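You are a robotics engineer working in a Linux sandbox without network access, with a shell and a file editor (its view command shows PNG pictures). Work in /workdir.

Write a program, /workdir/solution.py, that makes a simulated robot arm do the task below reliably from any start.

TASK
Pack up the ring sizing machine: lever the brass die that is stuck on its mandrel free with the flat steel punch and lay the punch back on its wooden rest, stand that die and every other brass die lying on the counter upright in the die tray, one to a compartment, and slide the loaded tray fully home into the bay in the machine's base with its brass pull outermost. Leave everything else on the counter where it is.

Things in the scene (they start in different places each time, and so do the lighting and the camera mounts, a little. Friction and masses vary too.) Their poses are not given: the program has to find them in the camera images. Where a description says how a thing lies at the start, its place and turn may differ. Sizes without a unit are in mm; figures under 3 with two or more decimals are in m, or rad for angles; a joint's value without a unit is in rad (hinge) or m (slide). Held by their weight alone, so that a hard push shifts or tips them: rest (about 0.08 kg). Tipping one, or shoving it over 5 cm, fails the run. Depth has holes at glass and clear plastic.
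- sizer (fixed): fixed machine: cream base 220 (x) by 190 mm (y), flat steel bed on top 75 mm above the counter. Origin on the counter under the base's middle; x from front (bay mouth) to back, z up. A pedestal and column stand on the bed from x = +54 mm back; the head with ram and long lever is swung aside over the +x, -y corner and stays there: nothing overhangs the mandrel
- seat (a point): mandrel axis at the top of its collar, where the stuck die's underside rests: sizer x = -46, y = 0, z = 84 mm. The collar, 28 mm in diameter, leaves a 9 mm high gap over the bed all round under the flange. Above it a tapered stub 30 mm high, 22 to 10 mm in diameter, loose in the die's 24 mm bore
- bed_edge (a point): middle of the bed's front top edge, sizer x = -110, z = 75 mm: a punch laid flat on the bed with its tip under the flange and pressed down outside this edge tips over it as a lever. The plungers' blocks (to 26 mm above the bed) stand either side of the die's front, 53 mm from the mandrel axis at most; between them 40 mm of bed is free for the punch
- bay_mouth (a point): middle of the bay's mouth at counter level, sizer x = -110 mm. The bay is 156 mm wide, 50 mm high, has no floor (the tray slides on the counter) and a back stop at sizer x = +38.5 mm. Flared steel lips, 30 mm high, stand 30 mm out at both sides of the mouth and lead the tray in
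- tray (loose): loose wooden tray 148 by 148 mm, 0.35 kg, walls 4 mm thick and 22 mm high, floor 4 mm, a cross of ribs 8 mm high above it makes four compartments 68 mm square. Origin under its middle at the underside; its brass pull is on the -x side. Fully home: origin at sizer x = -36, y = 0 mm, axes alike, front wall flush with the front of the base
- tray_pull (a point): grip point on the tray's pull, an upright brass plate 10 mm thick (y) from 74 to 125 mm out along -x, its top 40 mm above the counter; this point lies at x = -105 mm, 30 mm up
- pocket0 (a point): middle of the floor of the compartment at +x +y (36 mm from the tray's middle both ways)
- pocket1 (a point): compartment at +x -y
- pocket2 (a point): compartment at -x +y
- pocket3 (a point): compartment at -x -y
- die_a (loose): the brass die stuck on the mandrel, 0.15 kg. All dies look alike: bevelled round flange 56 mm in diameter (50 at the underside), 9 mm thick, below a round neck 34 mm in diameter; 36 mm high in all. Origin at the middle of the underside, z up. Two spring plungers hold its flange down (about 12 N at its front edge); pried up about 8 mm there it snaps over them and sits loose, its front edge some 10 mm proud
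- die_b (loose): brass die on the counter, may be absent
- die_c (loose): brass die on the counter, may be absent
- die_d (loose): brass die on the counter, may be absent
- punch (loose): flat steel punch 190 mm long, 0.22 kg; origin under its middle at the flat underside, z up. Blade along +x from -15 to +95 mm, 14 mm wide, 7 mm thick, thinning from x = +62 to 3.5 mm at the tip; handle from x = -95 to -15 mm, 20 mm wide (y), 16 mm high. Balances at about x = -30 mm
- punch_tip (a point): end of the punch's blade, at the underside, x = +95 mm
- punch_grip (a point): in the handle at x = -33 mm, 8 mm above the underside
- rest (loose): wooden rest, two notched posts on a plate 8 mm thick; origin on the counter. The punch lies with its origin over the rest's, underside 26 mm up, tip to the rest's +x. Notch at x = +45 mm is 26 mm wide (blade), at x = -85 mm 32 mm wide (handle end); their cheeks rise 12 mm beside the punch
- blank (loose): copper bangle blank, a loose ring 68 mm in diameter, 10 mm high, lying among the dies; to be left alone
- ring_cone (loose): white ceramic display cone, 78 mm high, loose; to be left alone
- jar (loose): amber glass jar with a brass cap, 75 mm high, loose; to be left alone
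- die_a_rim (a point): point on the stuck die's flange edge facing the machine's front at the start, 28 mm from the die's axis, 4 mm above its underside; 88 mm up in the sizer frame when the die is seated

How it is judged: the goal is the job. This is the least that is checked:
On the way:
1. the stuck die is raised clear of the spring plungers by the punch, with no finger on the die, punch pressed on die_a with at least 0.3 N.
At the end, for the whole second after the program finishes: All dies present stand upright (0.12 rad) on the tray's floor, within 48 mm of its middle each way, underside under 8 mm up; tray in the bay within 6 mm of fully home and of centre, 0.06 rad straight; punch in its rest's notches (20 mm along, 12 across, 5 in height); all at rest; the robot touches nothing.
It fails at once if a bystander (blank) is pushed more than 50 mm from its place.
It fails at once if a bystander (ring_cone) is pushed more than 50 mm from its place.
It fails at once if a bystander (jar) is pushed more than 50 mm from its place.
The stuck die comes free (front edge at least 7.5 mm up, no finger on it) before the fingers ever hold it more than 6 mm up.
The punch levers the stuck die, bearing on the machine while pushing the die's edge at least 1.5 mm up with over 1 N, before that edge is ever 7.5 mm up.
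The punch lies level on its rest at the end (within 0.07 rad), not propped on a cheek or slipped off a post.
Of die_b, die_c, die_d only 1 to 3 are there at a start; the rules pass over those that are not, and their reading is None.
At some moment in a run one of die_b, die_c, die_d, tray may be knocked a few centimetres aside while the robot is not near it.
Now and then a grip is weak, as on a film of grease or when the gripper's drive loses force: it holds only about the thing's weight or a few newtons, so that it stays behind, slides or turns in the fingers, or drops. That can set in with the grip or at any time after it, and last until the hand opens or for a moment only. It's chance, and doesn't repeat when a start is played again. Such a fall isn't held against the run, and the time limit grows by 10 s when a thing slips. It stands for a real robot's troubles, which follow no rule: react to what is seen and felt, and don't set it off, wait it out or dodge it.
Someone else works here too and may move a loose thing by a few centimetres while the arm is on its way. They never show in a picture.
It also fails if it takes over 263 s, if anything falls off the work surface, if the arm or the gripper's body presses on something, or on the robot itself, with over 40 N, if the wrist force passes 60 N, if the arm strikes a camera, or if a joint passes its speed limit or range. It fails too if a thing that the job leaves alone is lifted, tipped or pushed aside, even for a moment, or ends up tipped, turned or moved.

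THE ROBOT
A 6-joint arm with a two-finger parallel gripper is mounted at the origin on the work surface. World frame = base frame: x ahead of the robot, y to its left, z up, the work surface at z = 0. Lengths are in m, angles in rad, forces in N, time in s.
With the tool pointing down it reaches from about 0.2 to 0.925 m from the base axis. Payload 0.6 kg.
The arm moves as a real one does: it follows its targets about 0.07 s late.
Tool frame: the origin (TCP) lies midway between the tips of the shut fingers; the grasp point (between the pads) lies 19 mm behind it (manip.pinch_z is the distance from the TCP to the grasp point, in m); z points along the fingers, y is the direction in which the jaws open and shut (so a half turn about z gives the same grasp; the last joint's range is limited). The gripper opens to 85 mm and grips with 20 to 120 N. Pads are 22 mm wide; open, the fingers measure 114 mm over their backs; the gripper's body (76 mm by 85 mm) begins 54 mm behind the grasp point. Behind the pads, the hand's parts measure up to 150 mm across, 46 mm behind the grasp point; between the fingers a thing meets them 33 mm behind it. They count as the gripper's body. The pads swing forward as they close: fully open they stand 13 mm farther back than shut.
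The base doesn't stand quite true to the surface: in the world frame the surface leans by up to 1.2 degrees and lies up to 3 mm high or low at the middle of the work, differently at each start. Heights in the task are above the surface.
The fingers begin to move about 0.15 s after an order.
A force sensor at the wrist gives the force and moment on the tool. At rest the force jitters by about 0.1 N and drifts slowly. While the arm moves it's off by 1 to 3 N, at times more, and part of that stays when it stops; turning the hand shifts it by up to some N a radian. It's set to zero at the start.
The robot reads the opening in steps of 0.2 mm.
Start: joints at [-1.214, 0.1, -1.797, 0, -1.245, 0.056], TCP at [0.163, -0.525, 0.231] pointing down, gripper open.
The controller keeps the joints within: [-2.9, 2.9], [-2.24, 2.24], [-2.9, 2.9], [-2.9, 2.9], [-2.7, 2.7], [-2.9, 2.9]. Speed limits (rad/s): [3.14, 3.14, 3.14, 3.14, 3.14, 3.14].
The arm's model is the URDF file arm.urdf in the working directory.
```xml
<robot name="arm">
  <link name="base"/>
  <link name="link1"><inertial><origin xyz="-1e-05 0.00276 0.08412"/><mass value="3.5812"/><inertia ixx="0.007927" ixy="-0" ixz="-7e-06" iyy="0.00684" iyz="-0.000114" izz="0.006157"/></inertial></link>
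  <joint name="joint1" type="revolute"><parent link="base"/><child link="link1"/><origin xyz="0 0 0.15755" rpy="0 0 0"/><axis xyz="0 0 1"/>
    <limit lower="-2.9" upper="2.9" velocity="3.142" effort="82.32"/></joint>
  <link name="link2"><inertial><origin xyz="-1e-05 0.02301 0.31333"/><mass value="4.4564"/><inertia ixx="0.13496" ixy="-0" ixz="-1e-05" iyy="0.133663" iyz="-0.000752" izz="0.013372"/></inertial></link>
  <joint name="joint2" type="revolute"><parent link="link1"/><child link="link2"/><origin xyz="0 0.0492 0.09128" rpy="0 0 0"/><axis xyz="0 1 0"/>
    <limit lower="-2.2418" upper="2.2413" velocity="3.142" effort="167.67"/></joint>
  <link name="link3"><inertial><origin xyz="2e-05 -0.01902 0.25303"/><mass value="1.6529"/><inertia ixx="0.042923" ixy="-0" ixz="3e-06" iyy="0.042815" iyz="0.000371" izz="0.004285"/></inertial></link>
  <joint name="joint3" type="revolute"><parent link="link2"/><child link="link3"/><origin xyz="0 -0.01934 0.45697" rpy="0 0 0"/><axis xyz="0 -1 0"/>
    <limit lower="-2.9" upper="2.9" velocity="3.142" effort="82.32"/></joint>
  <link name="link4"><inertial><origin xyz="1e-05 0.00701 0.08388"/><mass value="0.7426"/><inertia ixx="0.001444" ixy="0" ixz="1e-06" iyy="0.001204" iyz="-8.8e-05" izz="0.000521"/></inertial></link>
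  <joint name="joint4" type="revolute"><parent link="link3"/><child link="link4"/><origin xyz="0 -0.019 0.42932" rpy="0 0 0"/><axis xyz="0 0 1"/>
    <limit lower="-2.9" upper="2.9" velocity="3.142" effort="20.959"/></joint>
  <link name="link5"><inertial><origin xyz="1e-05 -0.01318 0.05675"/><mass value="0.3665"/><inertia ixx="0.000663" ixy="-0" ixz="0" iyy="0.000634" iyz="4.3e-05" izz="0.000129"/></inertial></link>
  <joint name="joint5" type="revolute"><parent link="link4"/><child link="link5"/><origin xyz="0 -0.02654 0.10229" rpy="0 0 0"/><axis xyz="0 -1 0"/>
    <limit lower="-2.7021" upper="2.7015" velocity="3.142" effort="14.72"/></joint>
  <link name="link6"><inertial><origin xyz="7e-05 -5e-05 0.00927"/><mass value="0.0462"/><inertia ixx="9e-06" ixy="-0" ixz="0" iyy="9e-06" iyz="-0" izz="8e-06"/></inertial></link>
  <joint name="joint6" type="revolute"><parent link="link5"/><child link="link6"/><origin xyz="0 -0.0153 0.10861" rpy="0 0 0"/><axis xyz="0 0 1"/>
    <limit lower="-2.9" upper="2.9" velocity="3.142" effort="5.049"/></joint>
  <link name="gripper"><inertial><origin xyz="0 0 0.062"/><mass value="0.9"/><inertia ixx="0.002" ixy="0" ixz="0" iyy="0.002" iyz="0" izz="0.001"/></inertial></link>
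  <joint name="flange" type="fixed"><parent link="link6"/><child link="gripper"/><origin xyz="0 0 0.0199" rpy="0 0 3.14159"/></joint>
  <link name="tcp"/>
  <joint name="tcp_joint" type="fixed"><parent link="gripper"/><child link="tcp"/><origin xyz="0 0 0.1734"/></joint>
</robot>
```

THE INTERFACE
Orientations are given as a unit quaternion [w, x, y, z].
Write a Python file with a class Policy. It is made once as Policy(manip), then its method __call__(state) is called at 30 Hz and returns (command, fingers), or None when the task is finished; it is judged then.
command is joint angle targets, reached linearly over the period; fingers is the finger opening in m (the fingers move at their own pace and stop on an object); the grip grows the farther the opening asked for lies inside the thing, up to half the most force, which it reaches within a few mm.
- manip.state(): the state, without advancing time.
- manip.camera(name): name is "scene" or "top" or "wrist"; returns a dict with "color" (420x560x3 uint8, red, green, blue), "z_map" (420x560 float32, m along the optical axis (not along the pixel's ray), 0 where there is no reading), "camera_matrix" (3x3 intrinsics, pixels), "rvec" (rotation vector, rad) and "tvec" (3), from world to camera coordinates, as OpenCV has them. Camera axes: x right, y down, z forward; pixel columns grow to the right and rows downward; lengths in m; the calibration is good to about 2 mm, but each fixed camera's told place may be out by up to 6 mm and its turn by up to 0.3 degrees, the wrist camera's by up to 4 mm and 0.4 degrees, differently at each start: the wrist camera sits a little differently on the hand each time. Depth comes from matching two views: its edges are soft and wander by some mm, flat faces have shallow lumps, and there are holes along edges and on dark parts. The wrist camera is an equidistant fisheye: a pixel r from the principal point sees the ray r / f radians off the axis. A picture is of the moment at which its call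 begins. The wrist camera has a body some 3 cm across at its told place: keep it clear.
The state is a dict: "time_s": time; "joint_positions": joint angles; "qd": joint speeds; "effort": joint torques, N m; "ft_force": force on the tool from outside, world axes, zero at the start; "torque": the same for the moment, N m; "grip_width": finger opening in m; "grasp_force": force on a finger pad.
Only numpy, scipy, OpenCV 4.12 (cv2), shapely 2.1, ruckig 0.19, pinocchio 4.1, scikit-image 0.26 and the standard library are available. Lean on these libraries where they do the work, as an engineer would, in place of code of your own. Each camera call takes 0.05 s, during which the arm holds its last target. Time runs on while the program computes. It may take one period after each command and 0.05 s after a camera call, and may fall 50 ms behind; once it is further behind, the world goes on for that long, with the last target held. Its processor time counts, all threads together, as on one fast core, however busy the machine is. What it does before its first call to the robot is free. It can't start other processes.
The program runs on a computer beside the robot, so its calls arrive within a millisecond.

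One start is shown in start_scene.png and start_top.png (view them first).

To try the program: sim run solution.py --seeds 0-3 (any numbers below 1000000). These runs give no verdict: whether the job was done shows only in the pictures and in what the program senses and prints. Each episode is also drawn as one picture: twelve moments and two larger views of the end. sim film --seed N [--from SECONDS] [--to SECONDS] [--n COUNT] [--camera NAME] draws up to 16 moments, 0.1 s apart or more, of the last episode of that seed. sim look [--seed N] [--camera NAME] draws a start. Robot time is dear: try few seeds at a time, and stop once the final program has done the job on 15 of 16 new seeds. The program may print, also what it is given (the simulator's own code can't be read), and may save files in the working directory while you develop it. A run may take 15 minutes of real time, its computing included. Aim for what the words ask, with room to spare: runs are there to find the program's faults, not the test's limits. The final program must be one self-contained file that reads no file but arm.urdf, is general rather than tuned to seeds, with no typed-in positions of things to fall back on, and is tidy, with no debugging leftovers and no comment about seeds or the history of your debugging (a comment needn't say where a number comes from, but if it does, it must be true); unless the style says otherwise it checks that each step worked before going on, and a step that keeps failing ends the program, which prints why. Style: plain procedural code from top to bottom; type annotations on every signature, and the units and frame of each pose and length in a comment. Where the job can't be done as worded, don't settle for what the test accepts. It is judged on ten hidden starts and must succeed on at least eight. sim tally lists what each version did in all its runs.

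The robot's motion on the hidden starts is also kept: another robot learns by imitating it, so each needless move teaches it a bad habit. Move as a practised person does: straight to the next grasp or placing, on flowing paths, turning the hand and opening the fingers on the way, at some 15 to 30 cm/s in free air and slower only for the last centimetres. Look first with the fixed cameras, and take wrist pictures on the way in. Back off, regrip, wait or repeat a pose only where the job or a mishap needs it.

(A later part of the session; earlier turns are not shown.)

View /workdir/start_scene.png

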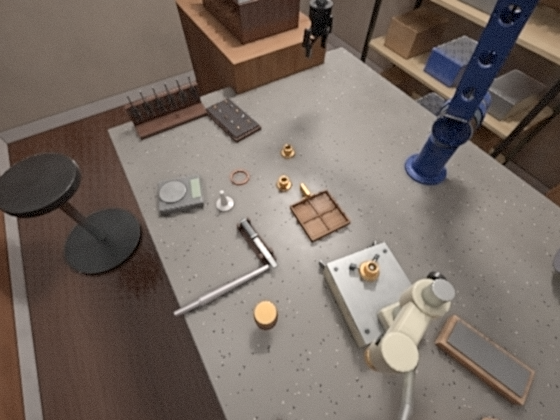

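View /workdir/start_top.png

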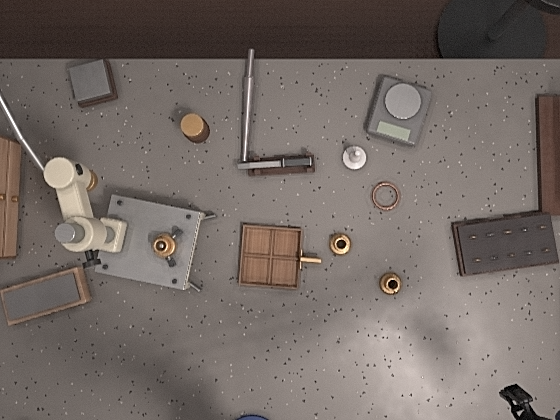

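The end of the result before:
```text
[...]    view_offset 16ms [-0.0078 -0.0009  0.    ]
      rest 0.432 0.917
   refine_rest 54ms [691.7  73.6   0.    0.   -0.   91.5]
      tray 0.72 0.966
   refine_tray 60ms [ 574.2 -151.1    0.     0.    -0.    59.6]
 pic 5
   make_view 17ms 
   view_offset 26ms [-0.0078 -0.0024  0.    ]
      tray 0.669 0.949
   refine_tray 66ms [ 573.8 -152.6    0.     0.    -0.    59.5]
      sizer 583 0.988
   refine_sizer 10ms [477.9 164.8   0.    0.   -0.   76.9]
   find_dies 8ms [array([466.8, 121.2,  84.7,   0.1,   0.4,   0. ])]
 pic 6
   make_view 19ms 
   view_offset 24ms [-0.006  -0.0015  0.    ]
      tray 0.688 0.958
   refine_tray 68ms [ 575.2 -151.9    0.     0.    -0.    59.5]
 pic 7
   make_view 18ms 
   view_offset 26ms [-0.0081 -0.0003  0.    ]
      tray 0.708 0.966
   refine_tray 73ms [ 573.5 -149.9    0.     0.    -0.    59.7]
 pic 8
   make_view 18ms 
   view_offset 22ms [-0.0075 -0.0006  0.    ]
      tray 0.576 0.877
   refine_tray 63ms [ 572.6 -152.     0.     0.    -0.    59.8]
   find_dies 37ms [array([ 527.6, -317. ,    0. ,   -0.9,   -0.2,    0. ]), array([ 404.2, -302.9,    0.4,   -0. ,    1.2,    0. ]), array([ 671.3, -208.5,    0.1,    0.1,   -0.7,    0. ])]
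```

```bash
cd /workdir; cat >> src/c_find.py <<'E'
def punch_points(view: View) -> Array:
    """The points (m) of a picture that may be steel lying above the counter."""
    return view.points[~view.wood & ~view.brass & (view.points[:, 2] > 0.003)]


def punch_on_rest(view: View, rest: Pose) -> Pose | None:
    """The punch's pose in a wrist picture, if it lies on or about its rest."""
    points = punch_points(view)
    points = points[into(rest, points)[:, 2] > 0.022]
    guess = rest * at(PUNCH_ON_REST)
    punch, share = fit_pose(points, partial(box_distance, PUNCH), guess, (0, 1, 2, 4, 5), 0.012)
    DBG('punch on rest', share, (coords_of(rest.actInv(punch))*1e3).round(1))
    return punch if share > 0.75 else None


def punch_in_hand(view: View, expected: Pose) -> Pose | None:
    """The held punch's pose in the hand frame, given the pose (hand frame) it should have."""
    points = into(view.hand, punch_points(view))
    points = points[(np.abs(points[:, 1]) < 0.007) & (np.linalg.norm(points, axis=1) < 0.11)]
    distance = partial(box_distance, PUNCH)
    sample = points[::max(1, len(points) // 150)]
    if len(sample) < 40:
        return None
    grip = at([PUNCH_GRIP_X, 0.0, 0.008])
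    guesses = [at([x, 0.0, z]) * expected * grip * at([0, 0, 0], pitch) * grip.inverse()
               for x in (0.0, -0.015, 0.015) for z in (0.0, -0.01, 0.01) for pitch in np.arange(-6, 7) * 0.15]
    guess = max(guesses, key=lambda pose: np.exp(-(distance(into(pose, sample)) / 0.004) ** 2).sum())
    punch, share = fit_pose(points, distance, guess, BETWEEN_PADS, 0.01)
    DBG('punch in hand', share, len(points), (coords_of(expected.actInv(punch))*1e3).round(1))
    return punch if share > 0.75 else None


def die_in_hand(view: View, expected: Pose) -> Pose | None:
    """The held die's pose in the hand frame, given the pose (hand frame) it should have."""
    points = into(view.hand, view.points[view.brass])
    points = points[np.linalg.norm(points - out_of(expected, 0.015 * UP), axis=1) < 0.045]
    die, share = fit_pose(points, die_distance, expected, BETWEEN_PADS, 0.02)
    DBG('die in hand', share, len(points), (coords_of(expected.actInv(die))*1e3).round(1))
    return die if share > DIE_FIT else None


E
cat > src/d_move.py <<'E'
# ---------------------------------------------------------------------------------------------
# Moving

PERIOD = 1 / 30
CAMERA_PAUSE = 0.05  # s
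FAST, GENTLE, CREEP = 0.28, 0.12, 0.02  # m/s
ACCELERATION, JERK = 0.9, 7.0  # m/s^2, m/s^3
TURN_RADIUS = 0.22  # a turn of the hand is timed like a path at this radius, m
TOOL_TO_HAND = Pose(np.diag([-1.0, 1.0, -1.0]), np.zeros(3))
JOINT_RANGE = np.array([2.9, 2.24, 2.9, 2.9, 2.7, 2.9]) - 0.03
JOINT_STEP = 2.6 * PERIOD  # the most a joint target moves in a period, rad
CRASH_FORCE = 28.0  # N


class Mishap(Exception):
    """Something slipped, dropped or was in the way; the step may be tried again."""


@dataclass
class Stroke:
    """A smooth change of the hand's coords. Strokes that overlap in time add up to a curve."""
    start: float  # on the motion clock, s
    change: Array  # [x, y, z, roll, pitch, yaw]
    profile: ruckig.Trajectory  # runs from 1 to 0: the share of the change still to come


@dataclass
class Robot:
    manip: Any
    model: pin.Model
    data: pin.Data
    state: dict[str, Any] = field(default_factory=dict)
    joints: Array | None = None  # last joint targets, rad
    opening: float = 0.085  # finger order, m
    counter: Pose = field(default_factory=Pose.Identity)  # in the base frame
    mount: Pose = field(default_factory=Pose.Identity)  # wrist camera in the hand frame
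    rays: Array | None = None  # of the wrist camera
    goal: Array | None = None  # the hand's coords once all strokes have run
    strokes: list[Stroke] = field(default_factory=list)
    clock: float = 0.0  # motion clock, s
    forces: list[Array] = field(default_factory=list)  # the latest readings, N
    tare: Array = field(default_factory=lambda: np.zeros(3))  # reading when touching nothing, N
    held_width: float = 0.0  # of the thing in the fingers, m; zero when there is none


def hand_at(robot: Robot, joints: Array) -> Pose:
    """The hand's pose at given joint angles (rad)."""
    pin.framesForwardKinematics(robot.model, robot.data, joints)
    return robot.counter.actInv(robot.data.oMf[robot.model.getFrameId("tcp")]) * TOOL_TO_HAND


def hand_now(robot: Robot) -> Pose:
    """The hand's measured pose."""
    return hand_at(robot, robot.state["joint_positions"])


def solve_joints(robot: Robot, hand: Pose, joints: Array) -> Array:
    """The joint angles (rad) next to the given ones that put the hand at a pose."""
    tcp = robot.model.getFrameId("tcp")
    for _ in range(12):
        error = pin.log6((hand_at(robot, joints) * TOOL_TO_HAND).actInv(hand * TOOL_TO_HAND)).vector
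        if np.linalg.norm(error) < 1e-6:
            break
        jacobian = pin.computeFrameJacobian(robot.model, robot.data, joints, tcp)
        change = np.linalg.solve(jacobian.T @ jacobian + 1e-5 * np.eye(6), jacobian.T @ error)
        joints = joints + change / max(1.0, np.abs(change).max() / 0.5)
    return joints


def ease(length: float, speed: float) -> ruckig.Trajectory:
    """A jerk-limited run from 1 to 0, timed for a path of some length (m) and top speed (m/s)."""
    length = max(length, 1e-4)
    limits, profile = ruckig.InputParameter(1), ruckig.Trajectory(1)
    limits.current_position, limits.target_position = [1.0], [0.0]
    limits.max_velocity = [speed / length]
    limits.max_acceleration = [ACCELERATION / length]
    limits.max_jerk = [JERK / length]
    ruckig.Ruckig(1).calculate(limits, profile)
    return profile


def share_left(profile: ruckig.Trajectory, time: float) -> float:
    """How much of a run is still to come at a time (s) after its start."""
    return profile.at_time(float(np.clip(time, 0.0, profile.duration)))[0][0]


def shift(robot: Robot, change: Sequence[float], speed: float = FAST) -> None:
    """Start a stroke by a change of [x, y, z] (m) or of all six coords."""
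    change = np.r_[change, np.zeros(6 - len(change))]
    length = max(np.linalg.norm(change[:3]), TURN_RADIUS * np.linalg.norm(change[3:]))
    robot.strokes.append(Stroke(robot.clock, change, ease(length, speed)))
    robot.goal = robot.goal + change


def aim(robot: Robot, hand: Pose, speed: float = FAST, keep_height: bool = False) -> None:
    """Start a stroke that makes the hand end at a pose, or above it at the height it is bound for."""
    change = coords_of(hand) - robot.goal
    change[5] = wrap(coords_of(hand)[5] - np.pi / 2) + np.pi / 2 - robot.goal[5]
    if keep_height:
        change[2] = 0.0
    shift(robot, change, speed)


def remaining(robot: Robot) -> Array:
    """The change of coords that the running strokes have yet to make."""
    return sum((stroke.change * share_left(stroke.profile, robot.clock - stroke.start)
                for stroke in robot.strokes), np.zeros(6))


def ordered(robot: Robot) -> Array:
    """The coords at which the hand is ordered to be now."""
    return robot.goal - remaining(robot)


def felt(robot: Robot) -> Array:
    """The force (N) on the hand since the sensor was last tared."""
    return robot.state["ft_force"] @ robot.counter.rotation - robot.tare


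def tare(robot: Robot) -> None:
    """Take the latest force readings as the zero."""
    robot.tare = np.mean(robot.forces, axis=0)


def halt(robot: Robot) -> None:
    """Drop all strokes and stay where the hand has got to."""
    coords = coords_of(hand_now(robot))
    coords[5] = robot.goal[5] + wrap(coords[5] - robot.goal[5])
    robot.goal, robot.strokes = coords, []


def brake(robot: Robot) -> None:
    """Replace all strokes by a short one that runs out the hand's present motion."""
    here = ordered(robot)
    robot.clock += PERIOD
    velocity = (ordered(robot) - here) / PERIOD
    robot.clock -= PERIOD
    limits, profile = ruckig.InputParameter(1), ruckig.Trajectory(1)
    coast = 0.12  # s of travel at the present speed
    limits.current_position, limits.current_velocity, limits.target_position = [1.0], [-1 / coast], [0.0]
    limits.max_velocity, limits.max_acceleration, limits.max_jerk = [1 / coast], [1 / coast ** 2], [1e3]
    ruckig.Ruckig(1).calculate(limits, profile)
    robot.goal = here + velocity * coast
    robot.strokes = [Stroke(robot.clock, velocity * coast, profile)]


def tick(robot: Robot) -> Step[None]:
    """Send one period's command; raise a Mishap if the held thing is lost or the hand crashes."""
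    robot.clock += PERIOD
    robot.strokes = [s for s in robot.strokes if robot.clock < s.start + s.profile.duration]
    joints = solve_joints(robot, pose_of(ordered(robot)), robot.joints)
    if np.any(np.abs(joints) > JOINT_RANGE):
        raise JobFailed("a pose is out of the arm's range")
    step = joints - robot.joints
    robot.joints = robot.joints + step / max(1.0, np.abs(step).max() / JOINT_STEP)
    yield robot.joints, robot.opening
    robot.forces = robot.forces[-3:] + [robot.state["ft_force"] @ robot.counter.rotation]
    if robot.state["grip_width"] < robot.held_width - 0.006:
        robot.held_width = 0.0
        brake(robot)
        raise Mishap("the thing left the fingers")


def run_until(robot: Robot, done: Callable[[], bool]) -> Step[None]:
    """Follow the strokes until a condition holds or they have all run."""
    while robot.strokes and not done():
        yield from tick(robot)


def run_to_within(robot: Robot, distance: float) -> Step[None]:
    """Follow the strokes until no more than a distance (m) is left of them."""
    weights = np.array([1, 1, 1, TURN_RADIUS, TURN_RADIUS, TURN_RADIUS])
    yield from run_until(robot, lambda: np.linalg.norm(remaining(robot) * weights) < distance)


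def pause(robot: Robot, duration: float) -> Step[None]:
    """Follow the strokes, or hold still, for a time (s)."""
    for _ in range(round(duration / PERIOD)):
        yield from tick(robot)


def run_to_touch(robot: Robot, direction: Array, force: float) -> Step[bool]:
    """Follow the strokes, and halt if a force (N) opposes a direction. Tells whether one did."""
    lag = 3  # periods that the arm trails its orders
    while lag:
        yield from tick(robot)
        if -felt(robot) @ direction > force:
            halt(robot)
            return True
        lag -= not robot.strokes
    return False


def look(robot: Robot) -> View:
    """Take a wrist picture without stopping."""
    state = robot.manip.state()
    picture = robot.manip.camera("wrist")
    hand = hand_at(robot, state["joint_positions"])
    return make_view(picture, robot.rays, hand * robot.mount, hand, state["grip_width"], 2, 31.5)


def travel(robot: Robot, hand: Pose, height: float, leave_at: float, within: float = 0.012) -> Step[None]:
    """Arc over to above a pose at a TCP height (m), setting off sideways once the TCP is higher
    than leave_at (m). Returns while the last stretch (m) is still being covered."""
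    rise = height - robot.goal[2]
    if rise > 0:
        shift(robot, rise * UP)
    yield from run_until(robot, lambda: ordered(robot)[2] > min(leave_at, height - 0.003))
    aim(robot, Pose(hand.rotation, np.r_[hand.translation[:2], height]))
    yield from run_until(robot, lambda: np.linalg.norm(remaining(robot)[:2]) < within)


def descend(robot: Robot, hand: Pose, short: float = 0.0) -> Step[None]:
    """Correct sideways and go down to a pose, or a distance (m) short of it, as one curve."""
    aim(robot, hand, keep_height=True)
    drop = ordered(robot)[2] - hand.translation[2]
    yield from run_until(robot, lambda: np.linalg.norm(remaining(robot)[:2]) < 0.3 * drop - 0.003)
    shift(robot, (hand.translation[2] + short - robot.goal[2]) * UP, 0.16)


def close_on(robot: Robot, width: float, squeeze: float) -> Step[None]:
    """Close the fingers on a thing of some width (m), asking for an opening narrower by squeeze (m)."""
    robot.opening = max(width - squeeze, 0.0)
    widths = []
    while len(widths) < 45:
        yield from tick(robot)
        widths.append(robot.state["grip_width"])
        if len(widths) > 7 and widths[-3] - widths[-1] < 0.0005:
            break
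    if abs(widths[-1] - width) > 0.004:
        raise Mishap(f"the fingers closed to {widths[-1] / MM:.0f} mm, not {width / MM:.0f} mm")
    robot.held_width = widths[-1]


def let_go(robot: Robot, opening: float) -> Step[None]:
    """Open the fingers (m) and wait until the pads are off the thing."""
    clear = min(robot.state["grip_width"] + 0.003, opening - 0.001)
    robot.opening, robot.held_width = opening, 0.0
    for _ in range(30):
        yield from tick(robot)
        if robot.state["grip_width"] >= clear:
            return
    raise JobFailed("the fingers do not open")


def set_down(robot: Robot, hand: Pose) -> Step[float]:
    """Lower the held thing to a pose of the hand until it touches; how high (m) above that it did."""
    yield from descend(robot, hand, 0.005)
    yield from run_to_within(robot, 0.003)
    shift(robot, -0.0075 * UP, CREEP)
    yield from run_to_touch(robot, -UP, 5.0)
    return hand_now(robot).translation[2] - hand.translation[2]


E
cat > src/e_job.py <<'E'
# ---------------------------------------------------------------------------------------------
# The job

@dataclass
class Scene:
    """What is known of the things on the counter."""
    sizer: Pose
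    rest: Pose
    punch: Pose
    tray: Pose
    dies: list[Pose]  # those not yet in the tray; the stuck one first
    clutter: Array  # points of everything else that stands on the counter, m
    top: View | None  # the first top view, until it has been laid onto a wrist view
    filled: set[int] = field(default_factory=set)  # compartments that hold a die


def survey(robot: Robot) -> Scene:
    """Find the counter, the wrist camera's true mount and all things, before moving."""
    robot.joints = robot.state["joint_positions"].copy()
    top, wrist = robot.manip.camera("top"), robot.manip.camera("wrist")
    hand, opening = hand_now(robot), robot.state["grip_width"]
    top_rays, robot.rays = pixel_rays(top, False), pixel_rays(wrist, True)
    robot.mount = wrist_mount(wrist, hand.actInv(camera_pose(wrist)), opening)
    robot.counter = counter_pose(sparse_points(top, top_rays, camera_pose(top)),
                                 sparse_points(wrist, robot.rays, hand * robot.mount))
    hand = hand_now(robot)
    robot.goal = coords_of(hand)
    view = make_view(top, top_rays, robot.counter.actInv(camera_pose(top)), hand, opening, 1, 28.5)
    tray, rest = spot_tray(view), spot_rest(view)
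    spots = [spot for spot in spot_dies(view) if box_distance(TRAY, into(tray, spot[None]))[0] > 0.015]
    spots.sort(key=lambda spot: -spot[2])
    if not spots or spots[0][2] == 0.0:
        raise JobFailed("no die is to be seen on a mandrel")
    scene = Scene(spot_sizer(view, spots[0]), rest, rest * at(PUNCH_ON_REST), tray,
                  [at(spot) for spot in spots], np.zeros((0, 3)), view)
    scene.clutter = clutter_in(view, scene)
    DBG('survey', *[(coords_of(p)[[0,1,5]]*[1e3,1e3,57.3]).round(1) for p in (scene.sizer, rest, tray, *scene.dies)])
    return scene


def clutter_in(view: View, scene: Scene) -> Array:
    """The points (m) of a picture that belong neither to the counter nor to a thing of the job."""
    height = view.points[:, 2]
    near = np.abs(view.points[:, :2] - WORK_CENTRE[:2]).max(axis=1) < WORK_REACH
    points = view.points[near & (height < 0.4) & ((height > 0.012) | view.wood)]
    points = points[::max(1, len(points) // 12000)]
    flat = points * [1, 1, 0]
    free = box_distance(TRAY_PLAN, into(scene.tray, flat)) > 0.012
    free &= box_distance(REST_PLAN, into(scene.rest, flat)) > 0.012
    free &= (box_distance(SIZER_PLAN, into(scene.sizer, flat)) > 0.012) | (points[:, 2] > 0.14)
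    for die in scene.dies:
        free &= np.linalg.norm(points[:, :2] - die.translation[:2], axis=1) > FLANGE_RADIUS + 0.012
    points = points[free]
    neighbours = cKDTree(points).query(points, k=[5])[0][:, 0]
    return points[neighbours < 0.012]


TRAY_PLAN = MM * np.array([[-74, 74, -74, 74, -50, 50], [-125, -74, -5, 5, -50, 50]])
REST_PLAN = MM * np.array([[-99, 59, -22, 22, -50, 50], [59, 95, -7, 7, -50, 50]])
SIZER_PLAN = MM * np.array([[-140, 110, -98, 98, -50, 50]])


def align_survey(scene: Scene, view: View) -> None:
    """Once, shift all that the top camera found by that camera's error against the wrist's."""
    if scene.top is None:
        return
    offset = view_offset(scene.top, view)
    DBG('offset', offset)
    scene.sizer, scene.rest, scene.punch, scene.tray, *scene.dies = (
        at(offset) * pose for pose in (scene.sizer, scene.rest, scene.punch, scene.tray, *scene.dies))
    scene.clutter, scene.top = scene.clutter + offset, None


def clear_height(scene: Scene, start: Array, end: Array, radius: float) -> float:
    """The height (m) at which something of a radius (m) passes safely between two points (m)."""
    path = np.linspace(start, end, 25) * [1, 1, 0]
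    clutter = scene.clutter[scene.clutter[:, 2] < 0.14]
    near = cKDTree(path[:, :2]).query(clutter[:, :2])[0] < radius
    highest = max(clutter[near, 2].max(initial=0.0) + 0.008, 0.042)
    if box_distance(SIZER, into(scene.sizer, path)).min() < radius:
        highest = max(highest, 0.076)
    if np.linalg.norm(path - out_of(scene.sizer, SEAT * [1, 1, 0]), axis=1).min() < radius + 0.03:
        highest = max(highest, 0.125)
    return highest + 0.015


def approach(robot: Robot, scene: Scene, hand: Pose, standoff: float, hang: float = 0.0) -> Step[View]:
    """Travel to a standoff (m) above a pose, with something hanging (m) below the TCP, and take
    a wrist picture on the way in."""
    start = ordered(robot)[:3]
    height = max(hand.translation[2] + standoff, clear_height(scene, start, hand.translation, 0.05) + hang)
    leave_at = clear_height(scene, start, start, 0.06) + hang - 0.025
    yield from travel(robot, hand, height, leave_at)
    return look(robot)


def take(robot: Robot, hand: Pose, width: float, squeeze: float) -> Step[None]:
    """Go down to a pose and grip a thing of some width (m) there; squeeze (m) sets the force."""
    yield from descend(robot, hand)
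    while robot.strokes and np.linalg.norm(remaining(robot)[:3]) > 0.002:
        yield from tick(robot)
        if felt(robot)[2] > 12.0:
            halt(robot)
            raise Mishap("the fingers met something on the way down")
    yield from close_on(robot, width, squeeze)


# The punch

PUNCH_OPENING = 0.045


def punch_grasp(punch: Pose) -> Pose:
    """The hand's pose for gripping the punch where it lies."""
    grasp = punch * at([PUNCH_GRIP_X, 0.0, -0.006])
    return at(max(0.003 - grasp.translation[2], 0.0) * UP) * grasp


def pick_punch(robot: Robot, scene: Scene) -> Step[Pose]:
    """Take the punch; returns its pose in the hand frame."""
    robot.opening = PUNCH_OPENING
    view = yield from approach(robot, scene, punch_grasp(scene.punch), 0.085)
    align_survey(scene, view)
    rest = refine_rest(view, scene.rest, True)
    if rest is None:
        raise Mishap("the rest is not where it was")
    scene.rest = rest
    punch = punch_on_rest(view, rest)
    if punch is None:
        raise Mishap("the punch is not where it was")
    scene.punch = punch
    grasp = punch_grasp(punch)
    yield from take(robot, grasp, HANDLE_WIDTH, 0.012)
    return grasp.actInv(punch)


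def lever_die(robot: Robot, scene: Scene, grip: Pose) -> Step[bool]:
    """Put the punch's tip under the stuck die, press the handle down and draw the punch out again."""
    def hand_for(tip_x: float, above_bed: float) -> Pose:
        return scene.sizer * at(np.array([tip_x, 0.0, BED_EDGE[2] + above_bed]) - PUNCH_TIP) * grip.inverse()

    forward = scene.sizer.rotation[:, 0]
    ready = hand_for(-0.105, 0.014)
    yield from travel(robot, ready, ready.translation[2], 0.05, 0.02)
    grip = punch_in_hand(look(robot), grip)
    aim(robot, hand_for(-0.085, 0.002), GENTLE)
    yield from run_to_within(robot, 0.004)
    shift(robot, 0.017 * forward, 0.05)
    yield from run_to_within(robot, 0.003)
    tare(robot)
    shift(robot, 0.012 * forward, 0.012)
    touched = yield from run_to_touch(robot, forward, 3.0)
    DBG('collar', touched, into(scene.sizer, out_of(hand_now(robot) * grip, PUNCH_TIP)))
    shift(robot, -0.001 * forward, CREEP)
    shift(robot, -0.006 * UP, 0.01)
    touched = yield from run_to_touch(robot, -UP, 3.0)
    DBG('bed', touched, into(scene.sizer, out_of(hand_now(robot) * grip, PUNCH_TIP)))
    edge = scene.sizer * at(BED_EDGE)
    from_edge = edge.actInv(pose_of(robot.goal))
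    angle = 0.33
    profile, time, sink = ease(angle * 0.082, 0.015), 0.0, 0.0
    while time < profile.duration + 0.2:
        time += PERIOD
        sink += np.clip(0.00002 * (6.0 - felt(robot)[2]), -0.0003, 0.0003)
        robot.goal = coords_of(edge * at(-sink * UP, -angle * (1 - share_left(profile, time))) * from_edge)
        yield from tick(robot)
        DBG(round(time,2), angle * (1 - share_left(profile, time)), sink*1e3, (felt(robot)@scene.sizer.rotation).round(1), (robot.state['torque']@scene.sizer.rotation).round(2))
    punch_in_hand(look(robot), grip)
    aim(robot, edge * at(0.003 * UP) * from_edge, 0.08)
    yield from run_to_within(robot, 0.02)
    shift(robot, -0.045 * forward, GENTLE)
    yield from run_to_within(robot, 0.025)
    return True


def lay_punch(robot: Robot, scene: Scene, grip: Pose) -> Step[None]:
    """Lay the punch in the notches of its rest."""
    def hand_for() -> Pose:
        return scene.rest * at(PUNCH_ON_REST) * grip.inverse()

    yield from travel(robot, hand_for(), 0.085, 0.07)
    view = look(robot)
    scene.rest = refine_rest(view, scene.rest, False)
    grip = punch_in_hand(view, grip)
    DBG('set', (yield from set_down(robot, hand_for())))
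    yield from let_go(robot, 0.05)
    shift(robot, (0.14 - robot.goal[2]) * UP)
    yield from run_until(robot, lambda: ordered(robot)[2] > 0.07)
    view = look(robot)
    punch_on_rest(view, scene.rest)


def run_job(robot: Robot) -> Step[None]:
    scene = survey(robot)
    grip = yield from pick_punch(robot, scene)
    yield from lever_die(robot, scene, grip)
    yield from lay_punch(robot, scene, grip)
    hand = at(scene.dies[0].translation + 0.018 * UP, yaw=yaw_of(scene.sizer))
    view = yield from approach(robot, scene, hand, 0.07)
    DBG([(coords_of(scene.sizer.actInv(d))*1e3).round(1) for d in find_dies(view, hand.translation, 0.04, None)])
    DBG((coords_of(scene.sizer.actInv(refine_sizer(view, scene.sizer)))*1e3).round(1))
    yield from pause(robot, 0.5)
    look(robot)


class Policy:
    """Runs the job one period at a time."""

    def __init__(self, manip: Any) -> None:
        model = pin.buildModelFromUrdf("arm.urdf")
        self.robot = Robot(manip, model, model.createData())
        self.job = run_job(self.robot)

    def __call__(self, state: dict[str, Any]) -> Command | None:
        self.robot.state = state
        try:
            return next(self.job, None)
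        except JobFailed as failure:
            print(f"stopped: {failure}")
            return None
E
cat > dev/tail.py <<'E'


import pickle as _pk, os as _os, traceback as _tb
_R = []
def DBG(*a):
    print(f"[{_R[0].state['time_s']:.2f}]" if _R else '', *[round(float(x), 4) if isinstance(x, float) else x for x in a])
np.set_printoptions(precision=4, suppress=True, linewidth=170)
class _M:
    def __init__(s, m): s.m = m; s.pics = []
    def state(s): return s.m.state()
    def camera(s, n):
        st = s.m.state(); c = s.m.camera(n); s.pics.append(dict(c, state=st, name=n)); return c
_P = Policy
class Policy(_P):
    def __init__(s, manip):
        s.mm = _M(manip); s.log = []
        super().__init__(s.mm); _R.append(s.robot)
    def __call__(s, st):
        try: r = super().__call__(st)
        except Exception: print(_tb.format_exc()); r = None
        if r is not None and 'INJECT' in globals(): r = INJECT(s.robot, r)
        s.log.append((st, r))
        if r is None:
            name = f"data/run_{int(abs(s.mm.pics[0]['tvec'][0])*1e6)}.pkl"; print(name)
            _pk.dump((s.mm.pics, s.log, s.robot.counter.homogeneous, s.robot.mount.homogeneous), open(name, 'wb'))
        return r
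E
cat > dev/build.sh <<'E'
cd /workdir; cat src/[a-f]_*.py dev/tail.py $1 > dev/prog.py
E
sh dev/build.sh; sim run dev/prog.py --seeds 0
```

```text
seed 0: ran (16.4 s, 0.48 s of it while the program computed)
  peaks (forces smoothed over 0.04 s; joint_speed as a share of its limit): {'wrist_N': 5.88, 'joint_speed': 0.24}
  printed:
    [0.00] spot tray 0.8468 1
    [0.00] spot rest 0.6444
    [0.00] survey [573.1 199.1  76. ] [690.   18.   87.1] [479.9 -39.9  84. ] [562.  154.5   0. ] [ 413.5 -378.     0. ] [ 583.6 -259.1    0. ] [ 604.  -346.5    0. ]
    [3.45] offset [-0.0057 -0.0015  0.    ]
    [3.45] rest 0.6976 0.9499
    [3.45] punch on rest 0.9588 [ 0.1 -0.2 26.   0.   1.9 -9.6]
    [5.77] punch in hand 0.9946 1881 [ 1.4 -0.   1.3  0.  -0.2  0. ]
    [7.38] collar True [-0.0592  0.      0.0769]
    [7.75] bed True [-0.0594 -0.0004  0.0749]
    [7.78] 0.03 0.0005 0.0447 [ 0.4 -0.2  4.2] [ 0.1  -0.26  0.06]
    [7.82] 0.07 0.004 0.0808 [-0.1 -0.6  4.6] [ 0.01 -0.15  0.02]
    [7.85] 0.1 0.0098 0.1088 [-0.7 -1.   4.7] [-0.05 -0.04 -0.02]
    [7.88] 0.13 0.0159 0.1355 [-1.3 -0.3  4.9] [0.07 0.14 0.05]
    [7.92] 0.17 0.022 0.1579 [-0.9  0.1  4.6] [0.08 0.21 0.07]
    [7.95] 0.2 0.0281 0.1867 [-1.7  0.3  4.4] [0.09 0.16 0.06]
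    [7.98] 0.23 0.0342 0.2178 [-1.8  0.7  4.5] [0.09 0.03 0.06]
    [8.02] 0.27 0.0403 0.2481 [-1.1  0.2  4.6] [ 0.1  -0.1   0.07]
    [8.05] 0.3 0.0464 0.2767 [0.2 0.2 4.2] [ 0.11 -0.2   0.06]
    [8.08] 0.33 0.0525 0.3129 [0.6 0.1 4.8] [ 0.12 -0.25  0.07]
    [8.12] 0.37 0.0586 0.3373 [0.5 0.5 4.8] [ 0.12 -0.27  0.07]
    [8.15] 0.4 0.0647 0.3614 [-0.   0.6  4.4] [ 0.12 -0.29  0.07]
    [8.18] 0.43 0.0708 0.3943 [0.9 0.2 4.3] [ 0.09 -0.28  0.06]
    [8.22] 0.47 0.0769 0.4283 [0.8 0.5 4.3] [ 0.07 -0.27  0.04]
    [8.25] 0.5 0.083 0.462 [ 0.1 -0.3  4. ] [ 0.06 -0.23  0.04]
    [8.28] 0.53 0.0891 0.5028 [ 0.8 -0.5  3.5] [ 0.03 -0.23  0.03]
    [8.32] 0.57 0.0952 0.5521 [ 0.3 -0.2  4. ] [ 0.02 -0.24  0.02]
    [8.35] 0.6 0.1013 0.5931 [-0.3 -0.1  4.3] [ 0.01 -0.24  0.01]
    [8.38] 0.63 0.1074 0.6263 [ 0.4 -0.   4.5] [ 0.02 -0.27  0.01]
    [8.42] 0.67 0.1135 0.6554 [0.5 0.  4.6] [ 0.03 -0.29  0.03]
    [8.45] 0.7 0.1196 0.684 [0.7 0.3 5. ] [ 0.04 -0.33  0.03]
    [8.48] 0.73 0.1257 0.7039 [ 0.6 -0.3  5.5] [ 0.04 -0.34  0.04]
    [8.52] 0.77 0.1318 0.7131 [1.4 0.2 5.2] [ 0.06 -0.35  0.04]
    [8.55] 0.8 0.1379 0.7293 [ 0.9 -0.3  5.1] [ 0.06 -0.37  0.05]
    [8.58] 0.83 0.144 0.7464 [ 0.9 -0.2  4.9] [ 0.05 -0.37  0.04]
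    [8.62] 0.87 0.1501 0.7693 [ 0.  -0.5  5.5] [ 0.06 -0.38  0.05]
    [8.65] 0.9 0.1562 0.78 [-0.1 -0.2  6.1] [ 0.09 -0.41  0.06]
    [8.68] 0.93 0.1623 0.7777 [0.7 0.  6.7] [ 0.11 -0.39  0.07]
    [8.72] 0.97 0.1684 0.7632 [1.  0.  8.3] [ 0.12 -0.39  0.09]
    [8.75] 1.0 0.1745 0.7166 [ 1.7 -0.2  8.2] [ 0.14 -0.4   0.1 ]
    [8.78] 1.03 0.1806 0.6731 [ 1.5 -0.5  8.4] [ 0.15 -0.39  0.1 ]
    [8.82] 1.07 0.1867 0.6257 [1.5 0.6 7.2] [ 0.15 -0.34  0.09]
    [8.85] 1.1 0.1928 0.6024 [1.5 1.  7.7] [ 0.14 -0.35  0.1 ]
    [8.88] 1.13 0.1988 0.5676 [1.2 0.6 7.8] [ 0.13 -0.29  0.1 ]
    [8.92] 1.17 0.2049 0.5317 [0.6 0.3 7.7] [ 0.06 -0.19  0.07]
    [8.95] 1.2 0.211 0.4986 [-0.6  0.5  5.3] [-0.   -0.12  0.01]
    [8.98] 1.23 0.2171 0.5117 [-0.5 -0.9  5.4] [-0.09 -0.14 -0.06]
    [9.02] 1.27 0.2232 0.5238 [-0.2 -0.7  5.9] [-0.08 -0.22 -0.06]
    [9.05] 1.3 0.2293 0.525 [-0.6 -0.5  5.8] [-0.07 -0.25 -0.07]
    [9.08] 1.33 0.2354 0.528 [-0.7 -0.4  6.3] [-0.08 -0.22 -0.07]
    [9.12] 1.37 0.2415 0.5228 [-0.5 -0.7  6.2] [-0.09 -0.22 -0.07]
    [9.15] 1.4 0.2476 0.5192 [ 0.2 -1.4  6.1] [-0.1  -0.21 -0.08]
    [9.18] 1.43 0.2537 0.5175 [-0.3 -1.2  6.2] [-0.1  -0.2  -0.08]
    [9.22] 1.47 0.2598 0.5142 [-0.9 -0.9  5.9] [-0.09 -0.2  -0.08]
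    [9.25] 1.5 0.2659 0.5163 [-0.3 -1.   6.7] [-0.09 -0.17 -0.09]
    [9.28] 1.53 0.272 0.503 [-0.5 -1.2  6.8] [-0.1  -0.14 -0.1 ]
    [9.32] 1.57 0.2781 0.488 [-0.6 -1.2  6.4] [-0.1  -0.08 -0.1 ]
    [9.35] 1.6 0.2842 0.4799 [-0.6 -1.7  6.3] [-0.12 -0.04 -0.11]
    [9.38] 1.63 0.2903 0.4731 [-0.9 -1.2  6.7] [-0.11 -0.02 -0.1 ]
    [9.42] 1.67 0.2964 0.4593 [-1.1 -0.9  7. ] [-0.08  0.   -0.11]
    [9.45] 1.7 0.3025 0.4401 [-1.2 -0.9  7.1] [-0.09  0.04 -0.1 ]
    [9.48] 1.73 0.3086 0.4172 [-1.6 -1.1  7. ] [-0.1   0.06 -0.1 ]
    [9.52] 1.77 0.3147 0.3972 [-1.4 -0.9  6.4] [-0.11  0.08 -0.12]
    [9.55] 1.8 0.3208 0.3895 [-1.5 -1.4  6.1] [-0.12  0.1  -0.14]
    [9.58] 1.83 0.3265 0.3879 [-1.3 -1.5  6.1] [-0.15  0.1  -0.16]
    [9.62] 1.87 0.3296 0.3861 [-1.1 -2.6  5.5] [-0.2   0.06 -0.16]
    [9.65] 1.9 0.33 0.3954 [-1.8 -2.   5.3] [-0.14  0.   -0.12]
    [9.68] 1.93 0.33 0.4091 [-1.5 -1.6  5.8] [-0.12 -0.1  -0.1 ]
    [9.72] 1.97 0.33 0.4126 [-1.5 -1.1  5.9] [-0.12 -0.13 -0.12]
    [9.75] 2.0 0.33 0.4155 [-2.  -1.5  6.1] [-0.14 -0.05 -0.12]
    [9.78] 2.03 0.33 0.4144 [-1.8 -1.7  5.9] [-0.16 -0.06 -0.14]
    [9.82] 2.07 0.33 0.4161 [-1.7 -1.8  6. ] [-0.17 -0.06 -0.15]
    [9.85] 2.1 0.33 0.4164 [-1.7 -1.8  6.1] [-0.17 -0.06 -0.15]
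    [9.85] punch in hand 0.9913 1862 [  0.9  -0.   -0.5   0.  -22.    0. ]
    [11.83] rest 0.1864 0.9709
    [11.83] punch in hand 0.9917 1957 [ 0.7 -0.   1.3  0.   1.7  0. ]
    [12.82] set 0.0009
    [13.45] punch on rest 0.9663 [-0.  -0.4 26.1  0.   3.5 -3.5]
    [14.50] [array([  -44.9,     0.3,    87.8,  -229.1,    69.1, -1326.3])]
    [14.50] sizer 316 0.881
    [14.50] [ -0.5  -0.7   0.    0.    0.  -16.9]
    data/run_89646.pkl
seed 0 drawn, picture: /workdir/pics/film_5_0.png
1 run
```

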